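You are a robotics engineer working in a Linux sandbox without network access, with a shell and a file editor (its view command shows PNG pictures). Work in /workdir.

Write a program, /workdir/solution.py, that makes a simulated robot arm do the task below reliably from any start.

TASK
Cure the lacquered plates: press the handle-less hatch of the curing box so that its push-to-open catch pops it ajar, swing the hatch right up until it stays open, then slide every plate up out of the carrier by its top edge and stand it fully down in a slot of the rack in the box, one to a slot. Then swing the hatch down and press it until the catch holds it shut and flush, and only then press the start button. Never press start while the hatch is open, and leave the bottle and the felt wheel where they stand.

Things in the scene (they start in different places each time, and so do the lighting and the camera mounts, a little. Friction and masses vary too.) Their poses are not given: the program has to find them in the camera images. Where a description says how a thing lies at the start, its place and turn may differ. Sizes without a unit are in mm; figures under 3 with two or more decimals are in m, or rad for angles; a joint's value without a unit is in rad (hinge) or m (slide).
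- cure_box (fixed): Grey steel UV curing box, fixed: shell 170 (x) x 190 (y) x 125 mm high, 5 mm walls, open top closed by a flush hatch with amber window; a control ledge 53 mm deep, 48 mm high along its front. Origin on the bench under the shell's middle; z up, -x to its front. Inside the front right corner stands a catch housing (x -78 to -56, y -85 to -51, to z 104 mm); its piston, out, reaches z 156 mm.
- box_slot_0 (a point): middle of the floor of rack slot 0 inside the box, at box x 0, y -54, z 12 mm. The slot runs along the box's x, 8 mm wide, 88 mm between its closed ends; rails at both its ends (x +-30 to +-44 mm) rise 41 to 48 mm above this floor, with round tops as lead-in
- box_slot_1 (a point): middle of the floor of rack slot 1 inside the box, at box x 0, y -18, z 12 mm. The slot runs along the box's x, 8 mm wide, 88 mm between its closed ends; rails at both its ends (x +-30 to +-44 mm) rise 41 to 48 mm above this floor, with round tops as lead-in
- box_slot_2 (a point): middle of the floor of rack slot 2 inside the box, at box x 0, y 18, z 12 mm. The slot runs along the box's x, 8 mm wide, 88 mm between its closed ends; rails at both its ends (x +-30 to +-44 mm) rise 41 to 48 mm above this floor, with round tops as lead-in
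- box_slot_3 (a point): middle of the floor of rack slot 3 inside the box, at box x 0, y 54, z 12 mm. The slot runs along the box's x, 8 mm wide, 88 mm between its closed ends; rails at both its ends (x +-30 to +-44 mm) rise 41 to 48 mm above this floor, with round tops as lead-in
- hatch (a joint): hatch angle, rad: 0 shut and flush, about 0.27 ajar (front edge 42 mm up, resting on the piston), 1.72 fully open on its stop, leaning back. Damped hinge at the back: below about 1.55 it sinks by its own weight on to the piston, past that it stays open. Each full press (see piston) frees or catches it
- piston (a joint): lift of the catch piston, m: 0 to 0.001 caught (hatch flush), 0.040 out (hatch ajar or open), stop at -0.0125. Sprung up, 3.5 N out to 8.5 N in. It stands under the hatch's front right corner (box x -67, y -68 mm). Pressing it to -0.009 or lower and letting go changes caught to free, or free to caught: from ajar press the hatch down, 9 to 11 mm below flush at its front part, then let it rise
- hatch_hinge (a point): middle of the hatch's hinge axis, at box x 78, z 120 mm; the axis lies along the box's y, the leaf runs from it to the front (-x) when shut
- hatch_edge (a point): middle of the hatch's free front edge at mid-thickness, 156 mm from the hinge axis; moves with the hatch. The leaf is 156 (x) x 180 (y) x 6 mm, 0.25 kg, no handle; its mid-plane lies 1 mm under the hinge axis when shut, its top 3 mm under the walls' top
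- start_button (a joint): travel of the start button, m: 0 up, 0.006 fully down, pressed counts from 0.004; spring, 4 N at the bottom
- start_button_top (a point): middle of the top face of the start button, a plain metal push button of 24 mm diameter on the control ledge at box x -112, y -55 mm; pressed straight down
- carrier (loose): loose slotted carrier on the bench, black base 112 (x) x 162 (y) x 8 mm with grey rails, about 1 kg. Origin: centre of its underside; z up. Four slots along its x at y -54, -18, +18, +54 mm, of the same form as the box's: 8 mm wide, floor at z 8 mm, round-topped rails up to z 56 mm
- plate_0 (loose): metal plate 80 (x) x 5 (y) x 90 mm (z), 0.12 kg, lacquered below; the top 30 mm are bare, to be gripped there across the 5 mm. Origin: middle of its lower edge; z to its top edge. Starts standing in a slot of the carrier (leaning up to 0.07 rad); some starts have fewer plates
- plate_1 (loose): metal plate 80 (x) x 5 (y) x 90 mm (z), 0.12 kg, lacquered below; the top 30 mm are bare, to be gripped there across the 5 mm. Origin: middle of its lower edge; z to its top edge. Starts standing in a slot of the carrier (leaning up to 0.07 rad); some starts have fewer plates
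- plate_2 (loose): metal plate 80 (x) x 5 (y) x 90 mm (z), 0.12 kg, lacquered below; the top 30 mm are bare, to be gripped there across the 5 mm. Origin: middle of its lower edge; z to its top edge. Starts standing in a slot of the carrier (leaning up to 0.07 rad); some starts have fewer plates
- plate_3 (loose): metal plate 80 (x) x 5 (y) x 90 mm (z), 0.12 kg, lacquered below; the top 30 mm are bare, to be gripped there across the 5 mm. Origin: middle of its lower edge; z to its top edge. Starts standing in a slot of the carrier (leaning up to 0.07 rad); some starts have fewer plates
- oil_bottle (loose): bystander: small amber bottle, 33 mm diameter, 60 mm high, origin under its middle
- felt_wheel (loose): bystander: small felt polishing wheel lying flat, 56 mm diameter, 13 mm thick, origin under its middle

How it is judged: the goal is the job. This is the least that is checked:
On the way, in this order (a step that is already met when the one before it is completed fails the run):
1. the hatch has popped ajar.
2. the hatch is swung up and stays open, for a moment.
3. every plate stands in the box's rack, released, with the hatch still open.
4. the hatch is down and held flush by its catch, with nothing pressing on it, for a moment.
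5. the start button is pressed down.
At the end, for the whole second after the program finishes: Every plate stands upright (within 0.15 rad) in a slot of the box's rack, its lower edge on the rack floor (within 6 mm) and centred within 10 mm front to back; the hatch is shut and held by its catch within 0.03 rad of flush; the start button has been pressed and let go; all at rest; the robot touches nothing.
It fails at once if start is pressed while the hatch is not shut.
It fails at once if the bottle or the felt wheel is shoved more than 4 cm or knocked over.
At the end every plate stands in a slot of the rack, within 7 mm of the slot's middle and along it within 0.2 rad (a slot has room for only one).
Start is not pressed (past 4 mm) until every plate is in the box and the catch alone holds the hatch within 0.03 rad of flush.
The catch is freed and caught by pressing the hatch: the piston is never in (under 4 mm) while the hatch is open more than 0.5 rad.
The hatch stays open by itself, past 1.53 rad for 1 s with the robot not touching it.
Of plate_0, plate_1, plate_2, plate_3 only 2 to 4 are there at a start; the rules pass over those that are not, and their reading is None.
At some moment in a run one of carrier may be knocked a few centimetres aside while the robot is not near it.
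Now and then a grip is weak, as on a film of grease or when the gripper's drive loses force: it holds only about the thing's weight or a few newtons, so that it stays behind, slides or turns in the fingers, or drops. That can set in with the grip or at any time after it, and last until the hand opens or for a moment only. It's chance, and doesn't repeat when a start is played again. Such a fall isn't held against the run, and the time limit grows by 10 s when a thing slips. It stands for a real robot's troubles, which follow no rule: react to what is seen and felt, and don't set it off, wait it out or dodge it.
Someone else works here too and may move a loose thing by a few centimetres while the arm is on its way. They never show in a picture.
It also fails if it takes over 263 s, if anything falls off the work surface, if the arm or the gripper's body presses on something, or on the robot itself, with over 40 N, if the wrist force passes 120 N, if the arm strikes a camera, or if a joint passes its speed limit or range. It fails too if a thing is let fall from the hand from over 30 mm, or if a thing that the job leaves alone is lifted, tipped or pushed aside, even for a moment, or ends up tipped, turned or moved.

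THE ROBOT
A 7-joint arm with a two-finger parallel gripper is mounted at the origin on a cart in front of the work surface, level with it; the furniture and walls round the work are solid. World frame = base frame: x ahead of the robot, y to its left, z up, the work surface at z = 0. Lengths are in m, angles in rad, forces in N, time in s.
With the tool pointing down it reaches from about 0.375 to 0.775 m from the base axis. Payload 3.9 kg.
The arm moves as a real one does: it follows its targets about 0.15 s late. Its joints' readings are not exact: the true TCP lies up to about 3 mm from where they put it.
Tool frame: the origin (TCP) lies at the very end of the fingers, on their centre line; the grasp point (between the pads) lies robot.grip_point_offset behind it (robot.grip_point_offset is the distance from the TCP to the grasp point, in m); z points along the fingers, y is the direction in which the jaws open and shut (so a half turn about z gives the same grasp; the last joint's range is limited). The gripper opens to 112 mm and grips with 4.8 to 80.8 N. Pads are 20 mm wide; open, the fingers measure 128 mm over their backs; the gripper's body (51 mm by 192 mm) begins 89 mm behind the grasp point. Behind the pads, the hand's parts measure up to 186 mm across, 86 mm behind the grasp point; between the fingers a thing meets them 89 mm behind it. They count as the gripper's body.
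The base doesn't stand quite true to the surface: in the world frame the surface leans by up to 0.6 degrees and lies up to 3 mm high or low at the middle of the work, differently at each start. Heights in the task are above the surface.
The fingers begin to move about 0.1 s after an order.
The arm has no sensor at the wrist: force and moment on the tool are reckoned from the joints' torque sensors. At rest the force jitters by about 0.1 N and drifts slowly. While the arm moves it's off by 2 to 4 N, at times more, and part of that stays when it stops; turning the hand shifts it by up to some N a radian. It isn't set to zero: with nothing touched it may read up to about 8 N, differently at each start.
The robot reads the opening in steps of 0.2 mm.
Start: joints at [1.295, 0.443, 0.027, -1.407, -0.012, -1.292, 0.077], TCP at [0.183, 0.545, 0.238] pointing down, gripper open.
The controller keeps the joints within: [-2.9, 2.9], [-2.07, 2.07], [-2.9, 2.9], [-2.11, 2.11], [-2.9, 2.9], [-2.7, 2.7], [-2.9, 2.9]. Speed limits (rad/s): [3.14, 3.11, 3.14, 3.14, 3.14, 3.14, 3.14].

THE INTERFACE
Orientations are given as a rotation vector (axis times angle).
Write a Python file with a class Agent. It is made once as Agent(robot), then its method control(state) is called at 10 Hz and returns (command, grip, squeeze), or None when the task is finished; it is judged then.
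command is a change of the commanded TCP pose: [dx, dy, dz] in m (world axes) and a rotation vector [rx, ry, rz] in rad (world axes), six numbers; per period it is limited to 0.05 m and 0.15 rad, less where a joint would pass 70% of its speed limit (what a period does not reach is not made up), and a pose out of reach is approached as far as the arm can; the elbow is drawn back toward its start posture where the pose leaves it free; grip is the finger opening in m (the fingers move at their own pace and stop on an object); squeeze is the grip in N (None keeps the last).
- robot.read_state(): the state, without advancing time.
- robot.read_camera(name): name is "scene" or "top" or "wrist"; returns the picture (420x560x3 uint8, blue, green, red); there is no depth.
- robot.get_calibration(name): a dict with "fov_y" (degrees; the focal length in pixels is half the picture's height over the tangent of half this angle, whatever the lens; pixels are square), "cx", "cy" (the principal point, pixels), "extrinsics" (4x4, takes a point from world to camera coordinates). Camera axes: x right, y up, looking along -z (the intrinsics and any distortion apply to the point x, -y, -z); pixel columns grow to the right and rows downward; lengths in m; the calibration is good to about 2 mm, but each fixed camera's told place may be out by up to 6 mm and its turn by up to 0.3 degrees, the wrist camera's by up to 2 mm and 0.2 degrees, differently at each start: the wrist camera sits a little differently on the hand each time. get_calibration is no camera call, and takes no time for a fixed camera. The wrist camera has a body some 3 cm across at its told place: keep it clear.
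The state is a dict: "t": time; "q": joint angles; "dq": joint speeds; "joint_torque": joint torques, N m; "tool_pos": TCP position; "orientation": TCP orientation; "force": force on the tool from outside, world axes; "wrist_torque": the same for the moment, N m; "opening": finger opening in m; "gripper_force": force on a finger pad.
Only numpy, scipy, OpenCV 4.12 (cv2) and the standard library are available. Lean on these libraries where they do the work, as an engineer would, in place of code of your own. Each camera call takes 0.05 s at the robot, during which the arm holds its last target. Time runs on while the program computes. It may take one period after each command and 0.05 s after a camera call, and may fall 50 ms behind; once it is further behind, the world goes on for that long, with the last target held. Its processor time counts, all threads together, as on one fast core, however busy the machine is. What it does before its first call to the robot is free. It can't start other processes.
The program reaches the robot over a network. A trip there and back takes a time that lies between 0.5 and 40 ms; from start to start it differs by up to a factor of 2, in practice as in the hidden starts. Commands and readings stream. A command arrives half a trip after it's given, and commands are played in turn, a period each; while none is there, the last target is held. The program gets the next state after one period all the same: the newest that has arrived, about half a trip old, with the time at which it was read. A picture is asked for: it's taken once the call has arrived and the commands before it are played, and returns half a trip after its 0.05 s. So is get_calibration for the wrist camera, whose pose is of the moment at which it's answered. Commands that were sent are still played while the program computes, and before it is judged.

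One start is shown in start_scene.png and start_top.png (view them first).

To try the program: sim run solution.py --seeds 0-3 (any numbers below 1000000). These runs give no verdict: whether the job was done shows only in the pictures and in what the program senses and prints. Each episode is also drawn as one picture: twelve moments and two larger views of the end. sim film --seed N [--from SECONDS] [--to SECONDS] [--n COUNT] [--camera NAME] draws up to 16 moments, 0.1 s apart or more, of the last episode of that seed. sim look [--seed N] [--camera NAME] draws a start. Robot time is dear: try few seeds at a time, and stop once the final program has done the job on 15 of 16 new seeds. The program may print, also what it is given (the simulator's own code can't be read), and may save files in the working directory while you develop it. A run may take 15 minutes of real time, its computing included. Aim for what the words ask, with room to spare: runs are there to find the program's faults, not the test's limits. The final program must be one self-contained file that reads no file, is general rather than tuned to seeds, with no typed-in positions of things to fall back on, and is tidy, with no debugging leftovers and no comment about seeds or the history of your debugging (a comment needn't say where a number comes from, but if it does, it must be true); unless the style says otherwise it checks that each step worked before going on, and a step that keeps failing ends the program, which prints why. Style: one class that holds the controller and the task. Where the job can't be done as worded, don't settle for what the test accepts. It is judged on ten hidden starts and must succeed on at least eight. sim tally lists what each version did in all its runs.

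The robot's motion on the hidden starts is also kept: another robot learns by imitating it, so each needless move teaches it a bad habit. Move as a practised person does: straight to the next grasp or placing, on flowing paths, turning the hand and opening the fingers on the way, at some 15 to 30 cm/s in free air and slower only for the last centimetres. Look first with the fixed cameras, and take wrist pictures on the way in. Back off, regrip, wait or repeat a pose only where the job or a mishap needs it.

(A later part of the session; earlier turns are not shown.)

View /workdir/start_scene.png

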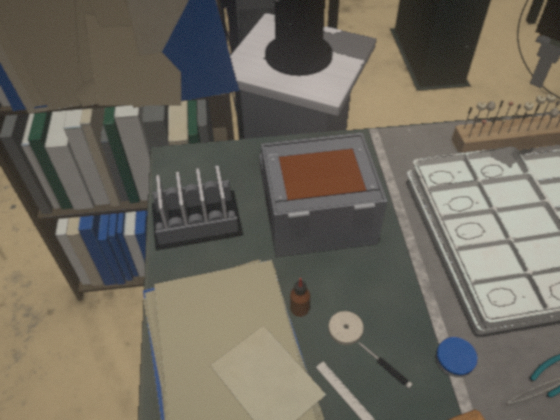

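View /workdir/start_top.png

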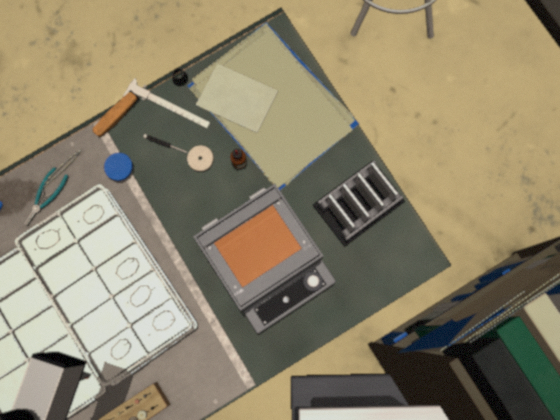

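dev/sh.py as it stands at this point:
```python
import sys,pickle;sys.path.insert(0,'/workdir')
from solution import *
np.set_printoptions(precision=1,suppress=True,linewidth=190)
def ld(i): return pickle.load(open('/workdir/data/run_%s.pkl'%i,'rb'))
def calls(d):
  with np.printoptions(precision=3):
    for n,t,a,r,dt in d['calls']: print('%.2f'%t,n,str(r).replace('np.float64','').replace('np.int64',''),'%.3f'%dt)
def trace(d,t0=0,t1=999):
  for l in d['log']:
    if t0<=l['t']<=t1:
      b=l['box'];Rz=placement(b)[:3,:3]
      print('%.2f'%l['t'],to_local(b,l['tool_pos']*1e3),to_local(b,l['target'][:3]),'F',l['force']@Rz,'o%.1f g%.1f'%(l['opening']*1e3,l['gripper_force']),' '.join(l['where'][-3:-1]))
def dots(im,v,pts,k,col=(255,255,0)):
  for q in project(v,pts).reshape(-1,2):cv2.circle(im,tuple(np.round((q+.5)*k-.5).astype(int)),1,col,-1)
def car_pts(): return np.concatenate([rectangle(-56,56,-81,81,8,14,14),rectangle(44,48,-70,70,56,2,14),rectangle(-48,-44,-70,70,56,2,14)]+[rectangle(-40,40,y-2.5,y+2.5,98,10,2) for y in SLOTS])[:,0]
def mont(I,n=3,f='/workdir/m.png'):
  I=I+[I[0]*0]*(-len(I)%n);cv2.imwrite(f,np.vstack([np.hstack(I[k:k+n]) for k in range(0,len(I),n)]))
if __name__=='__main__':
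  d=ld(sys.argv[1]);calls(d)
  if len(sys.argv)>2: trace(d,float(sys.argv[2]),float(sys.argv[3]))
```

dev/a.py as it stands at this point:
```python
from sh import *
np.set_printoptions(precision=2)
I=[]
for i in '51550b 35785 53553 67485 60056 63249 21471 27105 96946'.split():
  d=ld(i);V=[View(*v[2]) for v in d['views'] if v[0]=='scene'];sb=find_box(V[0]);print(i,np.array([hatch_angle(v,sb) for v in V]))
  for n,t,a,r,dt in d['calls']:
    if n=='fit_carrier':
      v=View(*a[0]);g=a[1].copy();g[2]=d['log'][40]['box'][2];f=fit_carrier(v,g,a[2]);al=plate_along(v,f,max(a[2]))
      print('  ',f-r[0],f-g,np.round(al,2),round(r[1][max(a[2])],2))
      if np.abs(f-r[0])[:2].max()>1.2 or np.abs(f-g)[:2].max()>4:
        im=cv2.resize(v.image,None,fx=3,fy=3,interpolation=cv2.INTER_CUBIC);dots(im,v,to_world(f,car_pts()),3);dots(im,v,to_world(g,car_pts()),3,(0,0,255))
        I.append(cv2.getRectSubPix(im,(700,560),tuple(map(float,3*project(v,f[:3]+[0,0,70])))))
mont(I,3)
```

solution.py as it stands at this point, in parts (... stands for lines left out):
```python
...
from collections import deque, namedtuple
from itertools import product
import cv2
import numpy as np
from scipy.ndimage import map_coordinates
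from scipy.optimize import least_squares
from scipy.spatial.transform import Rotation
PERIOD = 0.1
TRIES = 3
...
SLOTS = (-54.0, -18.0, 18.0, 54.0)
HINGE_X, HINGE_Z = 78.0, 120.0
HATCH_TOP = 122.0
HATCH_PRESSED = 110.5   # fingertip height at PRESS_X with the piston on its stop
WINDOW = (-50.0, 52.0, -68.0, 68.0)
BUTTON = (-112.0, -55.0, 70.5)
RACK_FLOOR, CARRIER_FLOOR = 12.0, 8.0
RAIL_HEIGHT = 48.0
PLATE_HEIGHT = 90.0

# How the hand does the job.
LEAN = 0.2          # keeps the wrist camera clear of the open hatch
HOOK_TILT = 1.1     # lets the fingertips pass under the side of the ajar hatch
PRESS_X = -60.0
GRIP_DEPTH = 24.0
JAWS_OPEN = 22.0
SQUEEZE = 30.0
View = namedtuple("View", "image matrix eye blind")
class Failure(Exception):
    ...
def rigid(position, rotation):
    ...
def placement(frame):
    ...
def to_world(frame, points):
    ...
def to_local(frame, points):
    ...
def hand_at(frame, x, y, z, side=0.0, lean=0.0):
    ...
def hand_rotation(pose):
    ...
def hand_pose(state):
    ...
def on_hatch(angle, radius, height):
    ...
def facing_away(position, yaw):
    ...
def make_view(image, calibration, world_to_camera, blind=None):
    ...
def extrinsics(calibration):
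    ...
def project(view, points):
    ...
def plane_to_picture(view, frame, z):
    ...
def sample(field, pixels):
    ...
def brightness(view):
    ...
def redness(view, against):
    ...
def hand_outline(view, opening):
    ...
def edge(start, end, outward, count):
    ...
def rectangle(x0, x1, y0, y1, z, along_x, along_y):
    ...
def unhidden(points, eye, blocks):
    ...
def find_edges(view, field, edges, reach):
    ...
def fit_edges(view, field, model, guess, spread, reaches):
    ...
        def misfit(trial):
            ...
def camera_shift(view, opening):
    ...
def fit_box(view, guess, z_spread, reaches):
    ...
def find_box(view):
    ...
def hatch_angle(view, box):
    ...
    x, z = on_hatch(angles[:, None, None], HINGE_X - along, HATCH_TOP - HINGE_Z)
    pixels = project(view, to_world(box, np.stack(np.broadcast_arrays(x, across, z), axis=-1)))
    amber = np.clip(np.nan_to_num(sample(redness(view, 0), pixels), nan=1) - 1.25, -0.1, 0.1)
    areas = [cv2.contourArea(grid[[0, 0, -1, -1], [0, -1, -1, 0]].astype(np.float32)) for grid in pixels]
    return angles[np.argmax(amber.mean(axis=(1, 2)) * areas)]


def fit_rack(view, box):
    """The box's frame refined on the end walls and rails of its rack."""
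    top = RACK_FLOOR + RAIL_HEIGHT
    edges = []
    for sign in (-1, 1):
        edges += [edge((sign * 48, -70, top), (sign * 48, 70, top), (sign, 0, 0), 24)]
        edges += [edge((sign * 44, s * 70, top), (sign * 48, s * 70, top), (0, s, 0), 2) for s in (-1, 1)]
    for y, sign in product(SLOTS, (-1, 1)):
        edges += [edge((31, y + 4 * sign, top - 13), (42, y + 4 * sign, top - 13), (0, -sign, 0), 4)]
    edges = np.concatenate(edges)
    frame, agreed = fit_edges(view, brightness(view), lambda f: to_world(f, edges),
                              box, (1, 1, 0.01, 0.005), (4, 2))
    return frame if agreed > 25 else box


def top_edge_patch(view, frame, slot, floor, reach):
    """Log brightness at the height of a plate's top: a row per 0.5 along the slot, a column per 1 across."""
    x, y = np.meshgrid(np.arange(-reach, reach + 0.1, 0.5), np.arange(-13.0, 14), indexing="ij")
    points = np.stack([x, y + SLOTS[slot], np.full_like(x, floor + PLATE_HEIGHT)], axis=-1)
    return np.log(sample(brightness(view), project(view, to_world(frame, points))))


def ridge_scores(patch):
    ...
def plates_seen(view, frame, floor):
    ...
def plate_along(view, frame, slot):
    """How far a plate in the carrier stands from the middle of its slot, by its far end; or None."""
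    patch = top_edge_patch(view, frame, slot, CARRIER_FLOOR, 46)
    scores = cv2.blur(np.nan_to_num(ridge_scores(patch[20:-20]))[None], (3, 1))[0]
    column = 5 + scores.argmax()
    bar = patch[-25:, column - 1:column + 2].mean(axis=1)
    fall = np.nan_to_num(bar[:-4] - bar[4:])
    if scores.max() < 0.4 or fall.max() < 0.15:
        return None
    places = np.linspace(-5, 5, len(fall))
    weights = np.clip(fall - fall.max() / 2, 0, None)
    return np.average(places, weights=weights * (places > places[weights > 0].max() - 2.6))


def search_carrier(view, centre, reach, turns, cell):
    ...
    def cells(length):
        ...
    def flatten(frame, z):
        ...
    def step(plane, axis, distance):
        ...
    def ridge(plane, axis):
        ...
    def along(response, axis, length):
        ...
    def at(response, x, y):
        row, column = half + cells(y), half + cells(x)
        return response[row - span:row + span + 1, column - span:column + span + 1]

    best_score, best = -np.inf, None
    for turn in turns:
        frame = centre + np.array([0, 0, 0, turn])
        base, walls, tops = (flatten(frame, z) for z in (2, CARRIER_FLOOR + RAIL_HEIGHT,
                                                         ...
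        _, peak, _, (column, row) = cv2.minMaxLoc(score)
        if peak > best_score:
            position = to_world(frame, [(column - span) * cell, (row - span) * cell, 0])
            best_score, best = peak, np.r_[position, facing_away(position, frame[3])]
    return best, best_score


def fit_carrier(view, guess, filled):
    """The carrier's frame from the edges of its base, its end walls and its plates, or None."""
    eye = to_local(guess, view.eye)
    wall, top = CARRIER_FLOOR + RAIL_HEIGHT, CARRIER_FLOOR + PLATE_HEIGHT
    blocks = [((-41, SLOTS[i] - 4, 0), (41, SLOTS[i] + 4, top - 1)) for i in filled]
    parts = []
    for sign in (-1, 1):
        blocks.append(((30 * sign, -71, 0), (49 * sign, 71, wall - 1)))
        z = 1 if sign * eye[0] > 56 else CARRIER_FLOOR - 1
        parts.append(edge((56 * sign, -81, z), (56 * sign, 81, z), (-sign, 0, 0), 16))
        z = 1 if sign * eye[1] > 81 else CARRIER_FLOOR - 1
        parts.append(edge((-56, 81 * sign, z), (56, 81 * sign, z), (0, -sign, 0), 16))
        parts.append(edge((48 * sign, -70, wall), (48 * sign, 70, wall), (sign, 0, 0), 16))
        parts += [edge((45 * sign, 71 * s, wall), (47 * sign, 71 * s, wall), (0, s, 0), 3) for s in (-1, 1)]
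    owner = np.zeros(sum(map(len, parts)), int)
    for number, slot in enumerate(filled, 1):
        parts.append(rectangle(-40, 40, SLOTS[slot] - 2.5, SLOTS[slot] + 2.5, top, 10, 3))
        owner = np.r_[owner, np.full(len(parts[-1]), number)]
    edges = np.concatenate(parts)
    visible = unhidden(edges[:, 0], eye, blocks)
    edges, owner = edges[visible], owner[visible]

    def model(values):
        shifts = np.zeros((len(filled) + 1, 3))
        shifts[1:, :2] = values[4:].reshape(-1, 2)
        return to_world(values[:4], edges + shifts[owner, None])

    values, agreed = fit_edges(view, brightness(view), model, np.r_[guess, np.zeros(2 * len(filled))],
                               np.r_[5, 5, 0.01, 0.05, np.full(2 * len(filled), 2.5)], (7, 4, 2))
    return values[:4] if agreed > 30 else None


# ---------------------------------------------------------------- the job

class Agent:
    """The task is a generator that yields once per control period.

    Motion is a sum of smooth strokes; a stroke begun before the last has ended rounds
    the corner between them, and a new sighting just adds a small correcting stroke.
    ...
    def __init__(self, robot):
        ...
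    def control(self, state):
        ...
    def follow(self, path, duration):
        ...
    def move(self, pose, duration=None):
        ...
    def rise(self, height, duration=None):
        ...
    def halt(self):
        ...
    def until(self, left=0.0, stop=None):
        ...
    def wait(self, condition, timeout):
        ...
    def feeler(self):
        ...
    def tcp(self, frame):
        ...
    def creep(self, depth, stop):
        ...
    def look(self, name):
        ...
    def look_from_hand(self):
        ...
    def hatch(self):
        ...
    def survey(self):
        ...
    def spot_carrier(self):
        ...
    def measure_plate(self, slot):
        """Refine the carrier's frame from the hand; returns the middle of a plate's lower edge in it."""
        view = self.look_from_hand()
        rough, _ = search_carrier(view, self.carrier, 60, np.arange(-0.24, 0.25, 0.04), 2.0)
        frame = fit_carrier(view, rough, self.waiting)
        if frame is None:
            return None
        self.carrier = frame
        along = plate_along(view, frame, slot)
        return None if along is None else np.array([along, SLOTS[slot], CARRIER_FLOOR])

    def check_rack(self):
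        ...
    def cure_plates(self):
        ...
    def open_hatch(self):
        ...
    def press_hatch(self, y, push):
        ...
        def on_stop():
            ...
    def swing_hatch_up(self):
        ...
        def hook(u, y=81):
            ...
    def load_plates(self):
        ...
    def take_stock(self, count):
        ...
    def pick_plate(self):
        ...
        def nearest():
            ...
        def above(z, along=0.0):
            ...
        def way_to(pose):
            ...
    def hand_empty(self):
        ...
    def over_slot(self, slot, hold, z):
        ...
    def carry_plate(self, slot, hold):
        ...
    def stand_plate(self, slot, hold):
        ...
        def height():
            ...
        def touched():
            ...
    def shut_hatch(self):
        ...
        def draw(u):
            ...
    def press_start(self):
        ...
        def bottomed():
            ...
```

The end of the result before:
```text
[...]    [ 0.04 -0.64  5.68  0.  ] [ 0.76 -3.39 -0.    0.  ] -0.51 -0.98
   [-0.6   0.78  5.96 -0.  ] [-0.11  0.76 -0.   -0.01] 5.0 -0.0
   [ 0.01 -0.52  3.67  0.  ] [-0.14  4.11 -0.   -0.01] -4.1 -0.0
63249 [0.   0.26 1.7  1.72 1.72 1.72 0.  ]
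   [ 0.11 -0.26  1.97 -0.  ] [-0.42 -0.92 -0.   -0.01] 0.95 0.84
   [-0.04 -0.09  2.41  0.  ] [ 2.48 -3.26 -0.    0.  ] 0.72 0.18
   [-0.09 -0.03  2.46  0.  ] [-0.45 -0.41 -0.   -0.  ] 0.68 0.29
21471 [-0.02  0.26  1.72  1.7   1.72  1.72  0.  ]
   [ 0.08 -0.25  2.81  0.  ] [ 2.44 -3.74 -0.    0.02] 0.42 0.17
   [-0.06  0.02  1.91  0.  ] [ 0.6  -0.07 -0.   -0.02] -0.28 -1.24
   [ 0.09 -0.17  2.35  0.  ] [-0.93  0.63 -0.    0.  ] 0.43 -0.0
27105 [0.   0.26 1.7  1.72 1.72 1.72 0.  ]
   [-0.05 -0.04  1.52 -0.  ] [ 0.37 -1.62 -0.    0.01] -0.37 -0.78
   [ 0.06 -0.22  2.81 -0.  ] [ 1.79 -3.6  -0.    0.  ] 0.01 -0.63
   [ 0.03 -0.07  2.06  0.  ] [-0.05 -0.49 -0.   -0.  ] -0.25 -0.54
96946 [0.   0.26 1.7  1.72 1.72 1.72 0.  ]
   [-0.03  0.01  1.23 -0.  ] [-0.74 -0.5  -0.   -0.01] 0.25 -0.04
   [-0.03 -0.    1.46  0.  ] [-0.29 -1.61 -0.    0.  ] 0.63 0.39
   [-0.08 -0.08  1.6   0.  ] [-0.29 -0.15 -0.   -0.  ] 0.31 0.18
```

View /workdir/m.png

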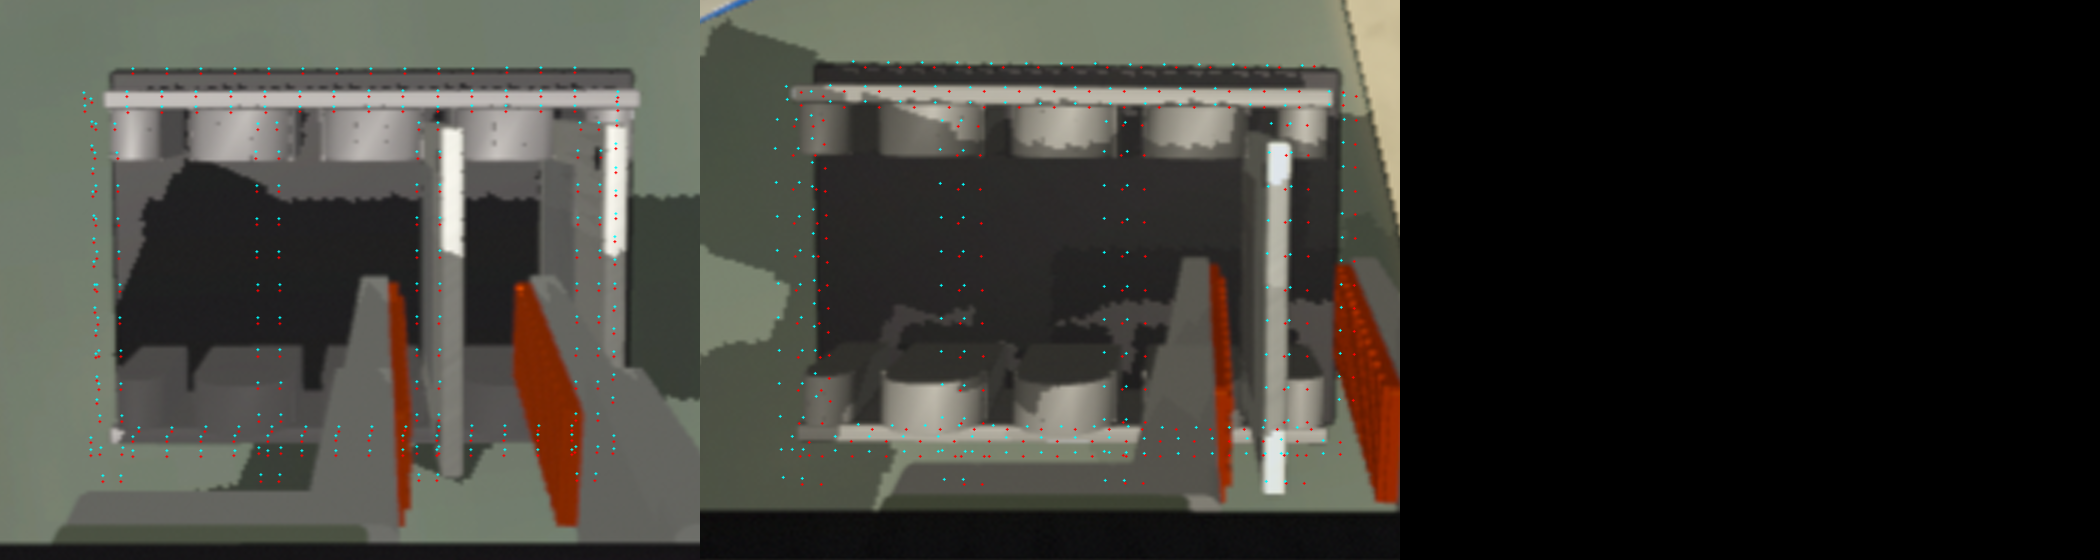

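```bash
cd /workdir; python3 - <<'E'
s=open('solution.py').read()
s=s.replace('''    weights = np.clip(fall - fall.max() / 2, 0, None)
    return np.average(places, weights=weights * (places > places[weights > 0].max() - 2.6))
''','''    fall[places > places[np.argmax(fall >= 0.15)] + 2.6] = 0
    return np.average(places, weights=np.clip(fall - fall.max() / 2, 0, None))
''')
open('solution.py','w').write(s)
E
cd dev; cat > a.py <<'E'
from sh import *
import solution as S
np.set_printoptions(precision=2)
I=[]
orig=S.fit_edges
def spy(view,field,model,guess,spread,reaches):
  global last
  r=orig(view,field,model,guess,spread,reaches);last=(model(r[0]),find_edges(view,field,model(r[0]),2),r);return r
S.fit_edges=spy
for i in '35785 53553 67485 60056 63249 21471 27105 96946'.split():
  d=ld(i)
  for n,t,a,r,dt in d['calls']:
    if n=='fit_carrier':
      v=View(*a[0]);g=a[1].copy();g[2]=d['log'][40]['box'][2];f=fit_carrier(v,g,a[2]);al=plate_along(v,f,max(a[2]))
      print(i,np.round(al,1),last[2][0][5::2],last[2][1],end=' | ')
      if (i,int(t)) in(('53553',17),('53553',16),('60056',24),('21471',23),('53553',24)):
        im=cv2.resize(v.image,None,fx=5,fy=5,interpolation=cv2.INTER_CUBIC);dots(im,v,last[0][last[1][2],0],5,(0,255,0));dots(im,v,last[0][~last[1][2],0],5,(0,0,255))
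        I.append(cv2.getRectSubPix(im,(1050,800),tuple(map(float,5*project(v,f[:3]+[0,0,70])))))
  print()
mont(I,2)
E
python3 a.py
```

View /workdir/m.png

```text
35785 0.7 [-1.02 -0.25 -0.72 -0.97] 113 | 35785 0.8 [-0.83 -0.16 -0.75 -1.06] 114 | 35785 -0.5 [-1.08  1.55  1.06] 113 | 35785 -0.2 [0.41 0.32] 91 | 35785 0.1 [-1.55] 77 | 
53553 -0.8 [-0.53 -0.08  0.16] 92 | 53553 -1.1 [ 1.04 -1.03] 47 | 53553 -0.1 [-0.3] 76 | 
67485 0.9 [0.31 0.56 0.59] 124 | 67485 1.2 [0.26 0.5 ] 99 | 67485 -0.1 [0.29] 81 | 
60056 0.1 [ 1.    0.56 -0.24 -0.71] 130 | 60056 -0.5 [ 0.6   0.09 -0.56] 113 | 60056 -3.4 [ 3.01 -1.78] 60 | 60056 -4.1 [0.25] 72 | 
63249 0.9 [-2.86  2.02  4.73] 96 | 63249 0.7 [-0.49 -0.82] 104 | 63249 0.6 [-2.03] 81 | 
21471 0.4 [ 0.08 -0.04  0.11] 103 | 21471 -0.3 [4.87 4.68] 81 | 21471 0.4 [-4.52] 57 | 
27105 -0.4 [ 0.69  0.09 -0.22] 110 | 27105 0.0 [0.83 0.07] 103 | 27105 -0.3 [0.78] 82 | 
96946 0.2 [ 0.54  0.69 -0.01] 104 | 96946 0.6 [0.43 0.47] 101 | 96946 0.3 [0.55] 80 |
```

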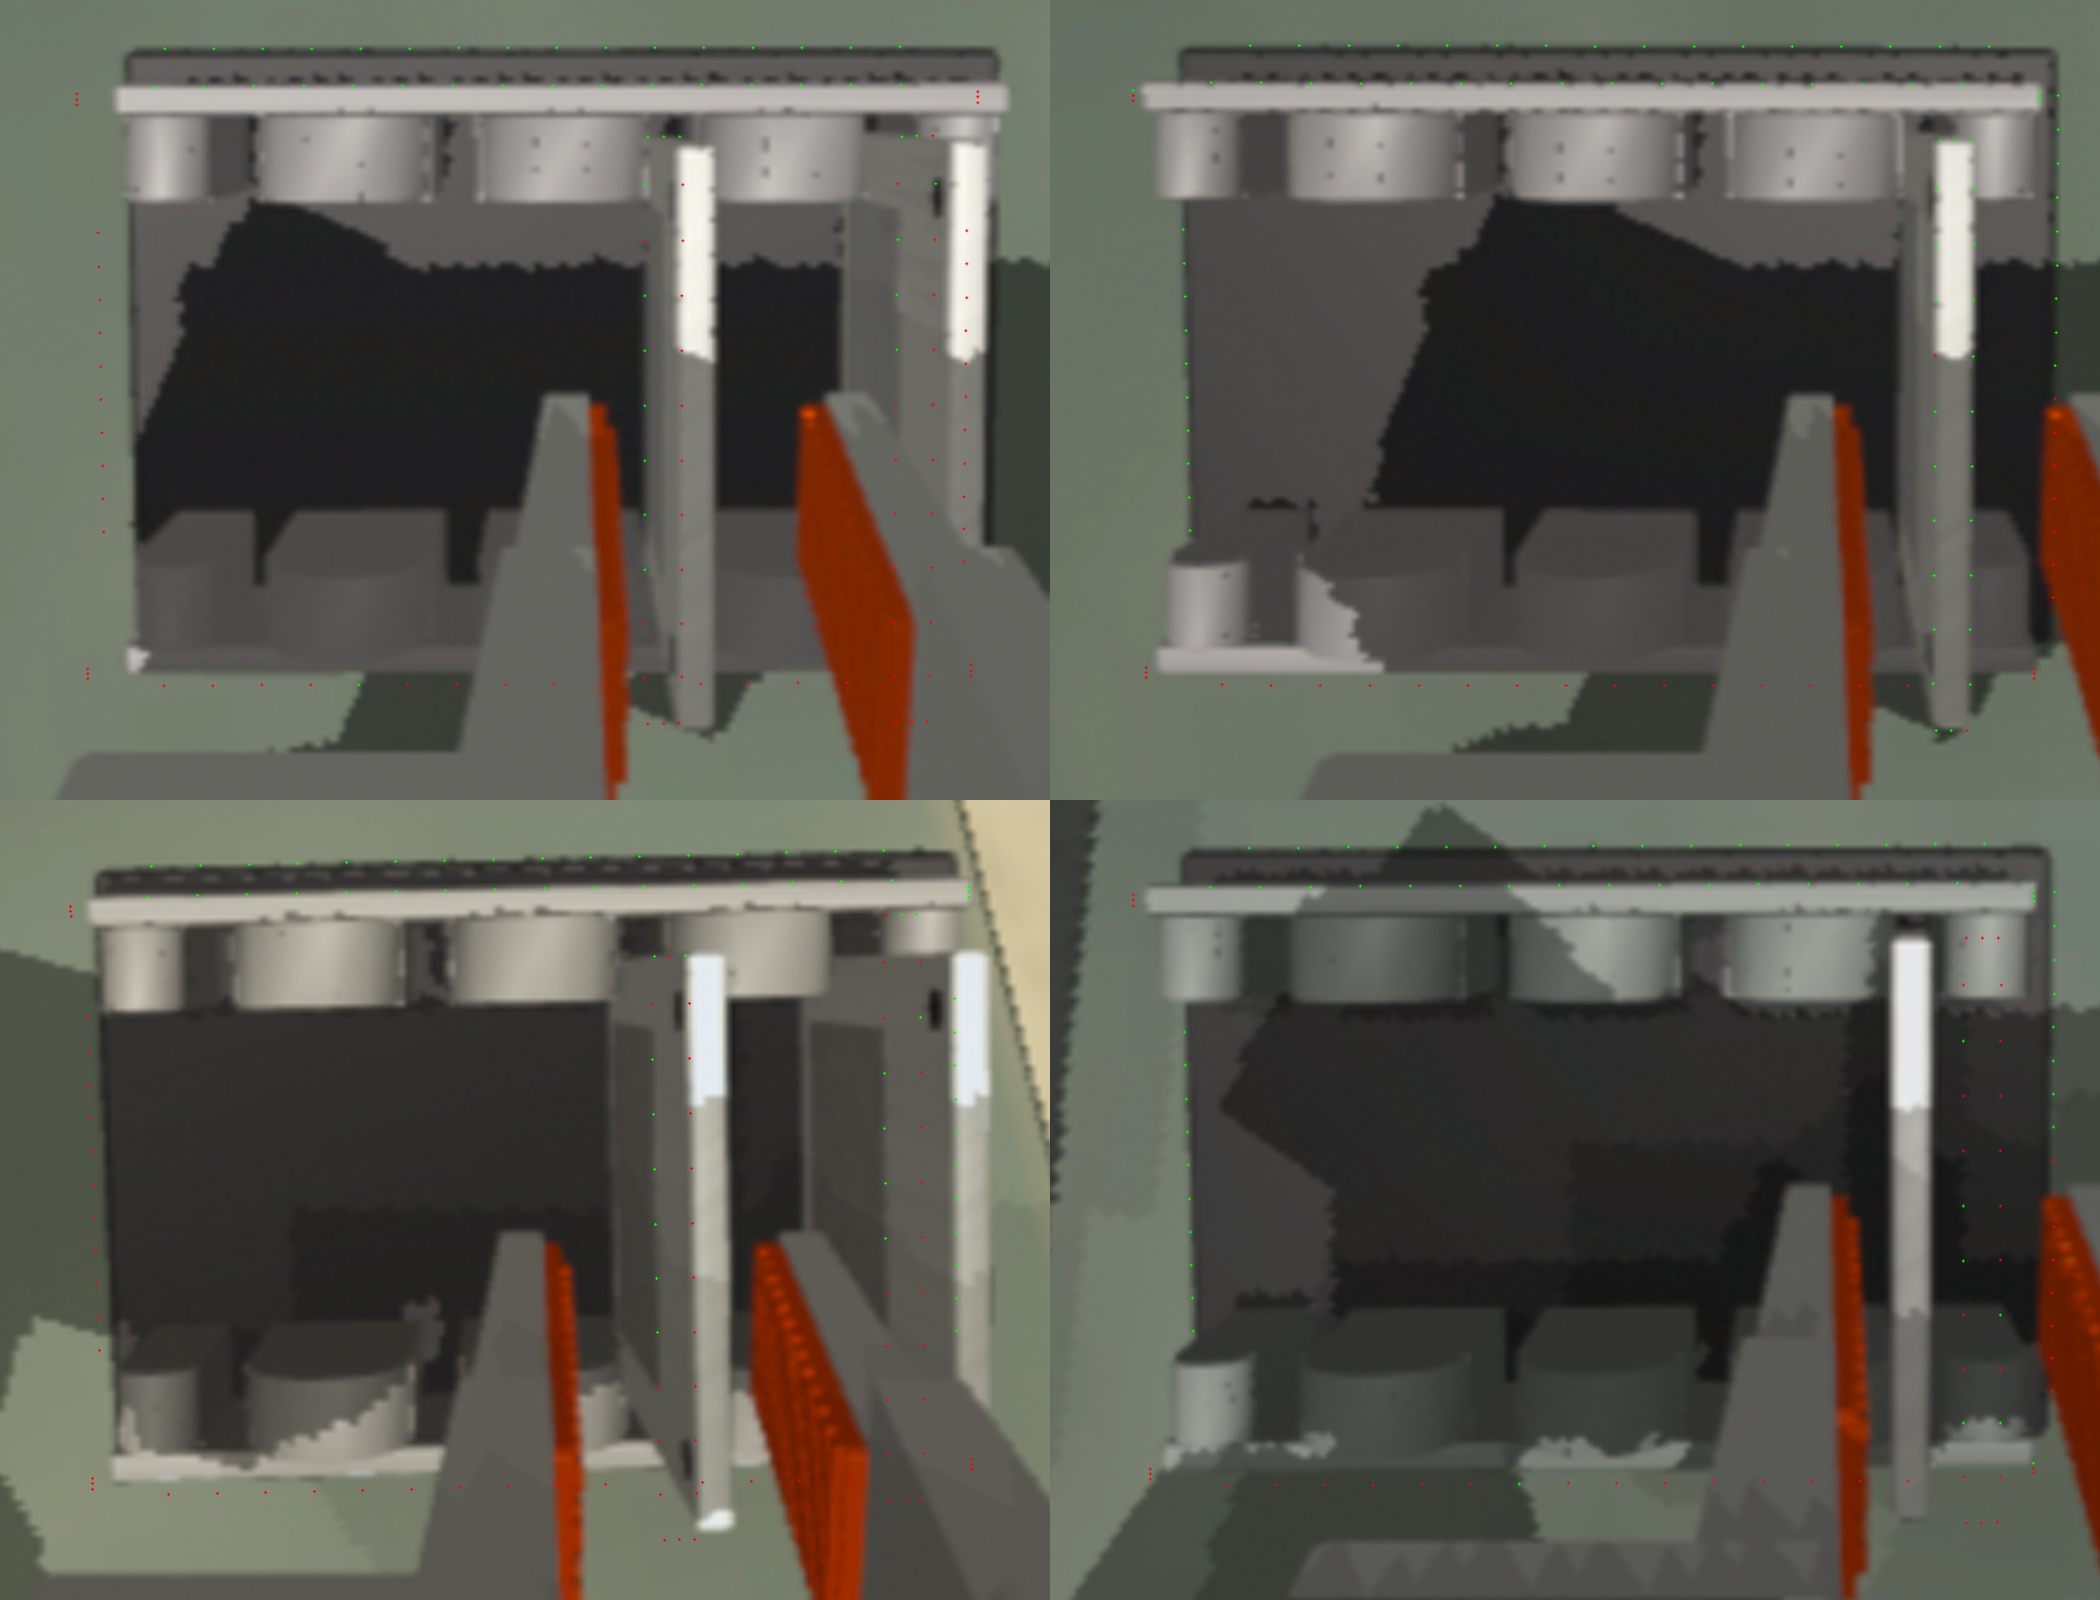

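```bash
cd /workdir/dev; cat > a.py <<'E'
from sh import *
np.set_printoptions(precision=2)
for i in '35785 67485 27105 96946 60056'.split():
  d=ld(i);b=d['log'][40]['box'];stop=min(to_local(b,l['tool_pos']*1e3)[2] for l in d['log'] if l['t']<5)
  for n,t,a,r,dt in d['calls']:
    if n in('fit_carrier','fit_rack'):
      v=View(*a[0]);f=(r[0] if n=='fit_carrier' else r).copy();f[2]=b[2];z0=8 if n=='fit_carrier' else 12
      def model(p):
        h,L=p[3]+z0,p[4]
        E=np.concatenate([edge((48*s,-70,h),(48*s,70,h),(s,0,0),20) for s in(1,-1)]+[edge((45*s,L*k,h),(47*s,L*k,h),(0,k,0),4) for s in(1,-1) for k in(1,-1)]+[edge((44,y-3,h),(44,y+3,h),(-1,0,0),3) for y in SLOTS])
        return to_world(f+[p[0],p[1],0,p[2]],E)
      p,ag=fit_edges(v,brightness(v),model,[0,0,0,43,71.5],[3,3,.03,10,5],(3,2,2));print(i,n,p,ag)
E
python3 a.py
```

```text
35785 fit_carrier [-0.52  0.92 -0.   41.82 71.63] 47
35785 fit_carrier [ 0.34 -0.37 -0.   41.23 72.4 ] 46
35785 fit_rack [-0.89  1.01  0.   43.37 71.33] 53
35785 fit_carrier [-0.07  0.28  0.   41.66 71.54] 49
35785 fit_rack [-0.59  0.7   0.   42.66 71.28] 54
35785 fit_carrier [-0.05  0.2  -0.   41.75 71.38] 54
35785 fit_rack [-0.83  0.96 -0.   43.   70.93] 52
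35785 fit_carrier [ 0.34 -0.51  0.   41.65 71.46] 62
35785 fit_rack [-0.57  0.56 -0.   42.7  71.17] 53
67485 fit_carrier [ 0.07  1.03  0.   41.82 71.76] 50
67485 fit_rack [-0.05 -0.15  0.   44.05 71.59] 56
67485 fit_carrier [-0.04  0.76 -0.   42.11 71.63] 46
67485 fit_rack [-0.02 -0.16  0.   43.54 71.52] 53
67485 fit_carrier [ 0.07 -0.01  0.   44.06 71.12] 50
67485 fit_rack [-0.07  0.    0.   43.16 71.62] 56
27105 fit_carrier [-0.39  1.19 -0.   41.61 71.74] 53
27105 fit_rack [-0.1   0.09  0.   43.22 71.48] 53
27105 fit_carrier [-0.06  0.44 -0.   41.11 71.7 ] 49
27105 fit_rack [-0.15  0.18 -0.   42.75 71.6 ] 50
27105 fit_carrier [ 0.24 -0.08 -0.   40.74 71.84] 59
27105 fit_rack [ 0.22 -0.46 -0.   42.17 71.87] 57
96946 fit_carrier [-0.42  1.1  -0.   42.44 71.67] 51
96946 fit_rack [ 0.02  0.02  0.   42.27 71.68] 55
96946 fit_carrier [-0.12  0.75  0.   42.3  71.68] 52
96946 fit_rack [-0.04  0.16  0.   41.58 71.65] 53
96946 fit_carrier [ 0.03  0.23  0.   42.64 71.4 ] 55
96946 fit_rack [ 0.03  0.02 -0.   41.7  71.73] 57
60056 fit_carrier [-0.24  0.9  -0.   40.29 71.54] 50
60056 fit_rack [-0.74  1.08 -0.   44.03 71.61] 54
60056 fit_carrier [ 0.14 -0.31  0.   40.35 71.76] 49
60056 fit_rack [-0.4   0.5   0.   44.78 71.51] 54
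60056 fit_carrier [ 0.32 -0.98  0.   39.72 71.78] 53
60056 fit_rack [-0.33  0.32  0.   44.85 71.49] 52
60056 fit_carrier [ 0.21 -0.54  0.   40.24 71.77] 60
60056 fit_rack [ 0.2  -0.65 -0.   45.24 71.24] 54
```

```bash
cd /workdir; python3 - <<'E'
s=open('solution.py').read()
def between(a,b,new):
    global s
    i=s.index(a);j=s.index(b,i) if b else len(s);s=s[:i]+new+s[j:]
s=s.replace("RAIL_HEIGHT = 48.0\n","RAIL_HEIGHT = 48.0\nEND_WALL_HEIGHT = 42.0\n")
between("def fit_rack","def top_edge_patch",'''def rack_edges(floor):
    """Edge samples of a rack: those across its slots, and those along them."""
    wall, shoulder = floor + END_WALL_HEIGHT, floor + 35
    across = [edge((48 * sign, -72, wall), (48 * sign, 72, wall), (sign, 0, 0), 24) for sign in (-1, 1)]
    along = [edge((45 * end, 71.7 * sign, wall), (47 * end, 71.7 * sign, wall), (0, sign, 0), 6)
             for end, sign in product((-1, 1), repeat=2)]
    along += [edge((31, y + 4 * sign, shoulder), (42, y + 4 * sign, shoulder), (0, -sign, 0), 3)
              for y, sign in product(SLOTS, (-1, 1))]
    return np.concatenate(across), np.concatenate(along)


def fit_rack(view, box):
    """The box's frame refined on the end walls and rails of its rack."""
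    edges = np.concatenate(rack_edges(RACK_FLOOR))
    frame, agreed = fit_edges(view, brightness(view), lambda f: to_world(f, edges),
                              box, (1, 1, 0.01, 0.005), (4, 2))
    return frame if agreed > 25 else box


''')
between("def fit_carrier","# ---------------------------------------------------------------- the job",'''def fit_carrier(view, guess, filled):
    """The carrier's frame from the edges of its base and its rack, or None."""
    eye, field = to_local(guess, view.eye), brightness(view)
    blocks = [((-42, SLOTS[i] - 4, 0), (42, SLOTS[i] + 4, CARRIER_FLOOR + PLATE_HEIGHT)) for i in filled]
    across, along = ([part] for part in rack_edges(CARRIER_FLOOR))
    for sign in (-1, 1):
        blocks.append(((30 * sign, -72, 0), (48 * sign, 72, CARRIER_FLOOR + 34)))
        z = 1 if sign * eye[0] > 56 else CARRIER_FLOOR - 1
        across.append(edge((56 * sign, -81, z), (56 * sign, 81, z), (-sign, 0, 0), 16))
        z = 1 if sign * eye[1] > 81 else CARRIER_FLOOR - 1
        along.append(edge((-56, 81 * sign, z), (56, 81 * sign, z), (0, -sign, 0), 16))
    across, along = (part[unhidden(part[:, 0], eye, blocks)] for part in map(np.concatenate, (across, along)))

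    # The long edges fix heading and depth; sideways there are look-alike edges, so scan first.
    frame, _ = fit_edges(view, field, lambda f: to_world(f, across), guess, (5, 5, 0.01, 0.05), (5, 3))
    shifts = np.outer(np.arange(-12, 12.1, 0.5), [0, 1, 0])
    bright, dim = (sample(field, project(view, to_world(frame, points + shifts[:, None])))
                   for points in (2 * along[:, 0] - along[:, 2], along[:, 2]))
    frame[:3] = to_world(frame, shifts[np.nansum(np.clip(np.log(bright / dim), 0, 0.4), axis=1).argmax()])
    edges = np.concatenate([across, along])
    frame, agreed = fit_edges(view, field, lambda f: to_world(f, edges), frame, (2, 2, 0.01, 0.02), (2,))
    return frame if agreed > 35 else None


''')
s=s.replace("(2, CARRIER_FLOOR + RAIL_HEIGHT,","(2, CARRIER_FLOOR + END_WALL_HEIGHT,")
open('solution.py','w').write(s)
E
cd dev; cat > a.py <<'E'
from sh import *
import solution as S
np.set_printoptions(precision=1)
I=[]
orig=S.fit_edges
def spy(view,field,model,guess,spread,reaches):
  global last
  r=orig(view,field,model,guess,spread,reaches);last=(model(r[0]),find_edges(view,field,model(r[0]),2),r);return r
S.fit_edges=spy
rng=np.random.default_rng(0)
for i in '35785 53553 67485 60056 63249 21471 27105 96946'.split():
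  d=ld(i)
  for n,t,a,r,dt in d['calls']:
    if n=='fit_carrier':
      v=View(*a[0]);F=[]
      for k in range(6):
        g=a[1]+rng.uniform(-1,1,4)*[35,35,0,.15];g[2]=d['log'][40]['box'][2]
        g,_=search_carrier(v,g,60,np.arange(-.24,.25,.04),2.);f=fit_carrier(v,g,a[2]);F.append(f if f is not None else np.full(4,np.nan))
      F=np.array(F);f=F[-1];al=plate_along(v,f,max(a[2]))
      print(i,int(t),np.round(al,1),to_local(f,r[0][:3])[:2],np.ptp(F,axis=0)*[1,1,1,100],last[2][1])
      if (i,int(t)) in(('53553',17),('53553',16),('60056',24),('21471',23),('63249',9)):
        im=cv2.resize(v.image,None,fx=5,fy=5,interpolation=cv2.INTER_CUBIC);dots(im,v,last[0][last[1][2],0],5,(0,255,0));dots(im,v,last[0][~last[1][2],0],5,(0,0,255));dots(im,v,to_world(f,edge((40+al,SLOTS[max(a[2])]-9,98),(40+al,SLOTS[max(a[2])]+9,98),(1,0,0),20)[:,0]),5,(255,0,255))
        I.append(cv2.getRectSubPix(im,(1050,800),tuple(map(float,5*project(v,f[:3]+[0,0,70])))))
mont(I,2)
E
python3 a.py
```

View /workdir/m.png

```text
35785 9 0.5 [-0.1 -0.9] [0. 0. 0. 0.] 53
35785 9 0.5 [-0.1 -0.1] [0. 0. 0. 0.] 47
35785 17 -0.7 [-0.1  0. ] [0. 0. 0. 0.] 81
35785 24 -0.3 [-0.1 -0. ] [0. 0. 0. 0.] 84
35785 31 -0.1 [-0.   0.4] [0. 0. 0. 0.] 107
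53553 9 -1.2 [-0.1 -0.1] [0. 0. 0. 0.] 83
53553 17 -1.0 [0.  0.9] [0. 0. 0. 0.] 88
53553 24 -0.3 [-0.1  0.1] [0. 0. 0. 0.] 100
67485 9 0.4 [-0.4 -0.2] [0.  0.1 0.  0.1] 81
67485 16 1.0 [-0.2 -0.1] [0. 0. 0. 0.] 93
67485 23 -0.2 [-0. -0.] [0. 0. 0. 0.] 98
60056 9 -0.1 [-0.  -0.1] [0.1 0.3 0.  0.1] 67
60056 16 -0.7 [-0.   0.5] [0. 0. 0. 0.] 85
60056 24 -3.8 [0.  1.1] [0. 0. 0. 0.] 93
60056 32 -4.2 [-0.1  0.6] [0. 0. 0. 0.] 99
63249 9 0.6 [-0.3 -0. ] [0. 0. 0. 0.] 80
63249 16 0.4 [-0.2 -0.2] [0. 0. 0. 0.] 82
63249 23 0.4 [-0.   0.3] [0. 0. 0. 0.] 104
21471 9 0.3 [-0.1  0.1] [0. 0. 0. 0.] 90
21471 16 -0.5 [-0.1  0.1] [0. 0. 0. 0.] 97
21471 23 0.3 [-0.2  0.3] [0. 0. 0. 0.] 108
27105 9 -0.9 [-0.3 -0.9] [0.3 0.4 0.  0. ] 83
27105 16 -0.2 [-0.2 -0.3] [0. 0. 0. 0.] 91
27105 24 -0.6 [-0.3  0.2] [0. 0. 0. 0.] 108
96946 9 0.3 [ 0.1 -0.2] [0. 0. 0. 0.] 75
96946 16 0.4 [-0.2 -0.4] [0.  0.1 0.  0.1] 91
96946 23 0.2 [-0.1 -0.1] [0. 0. 0. 0.] 109
```

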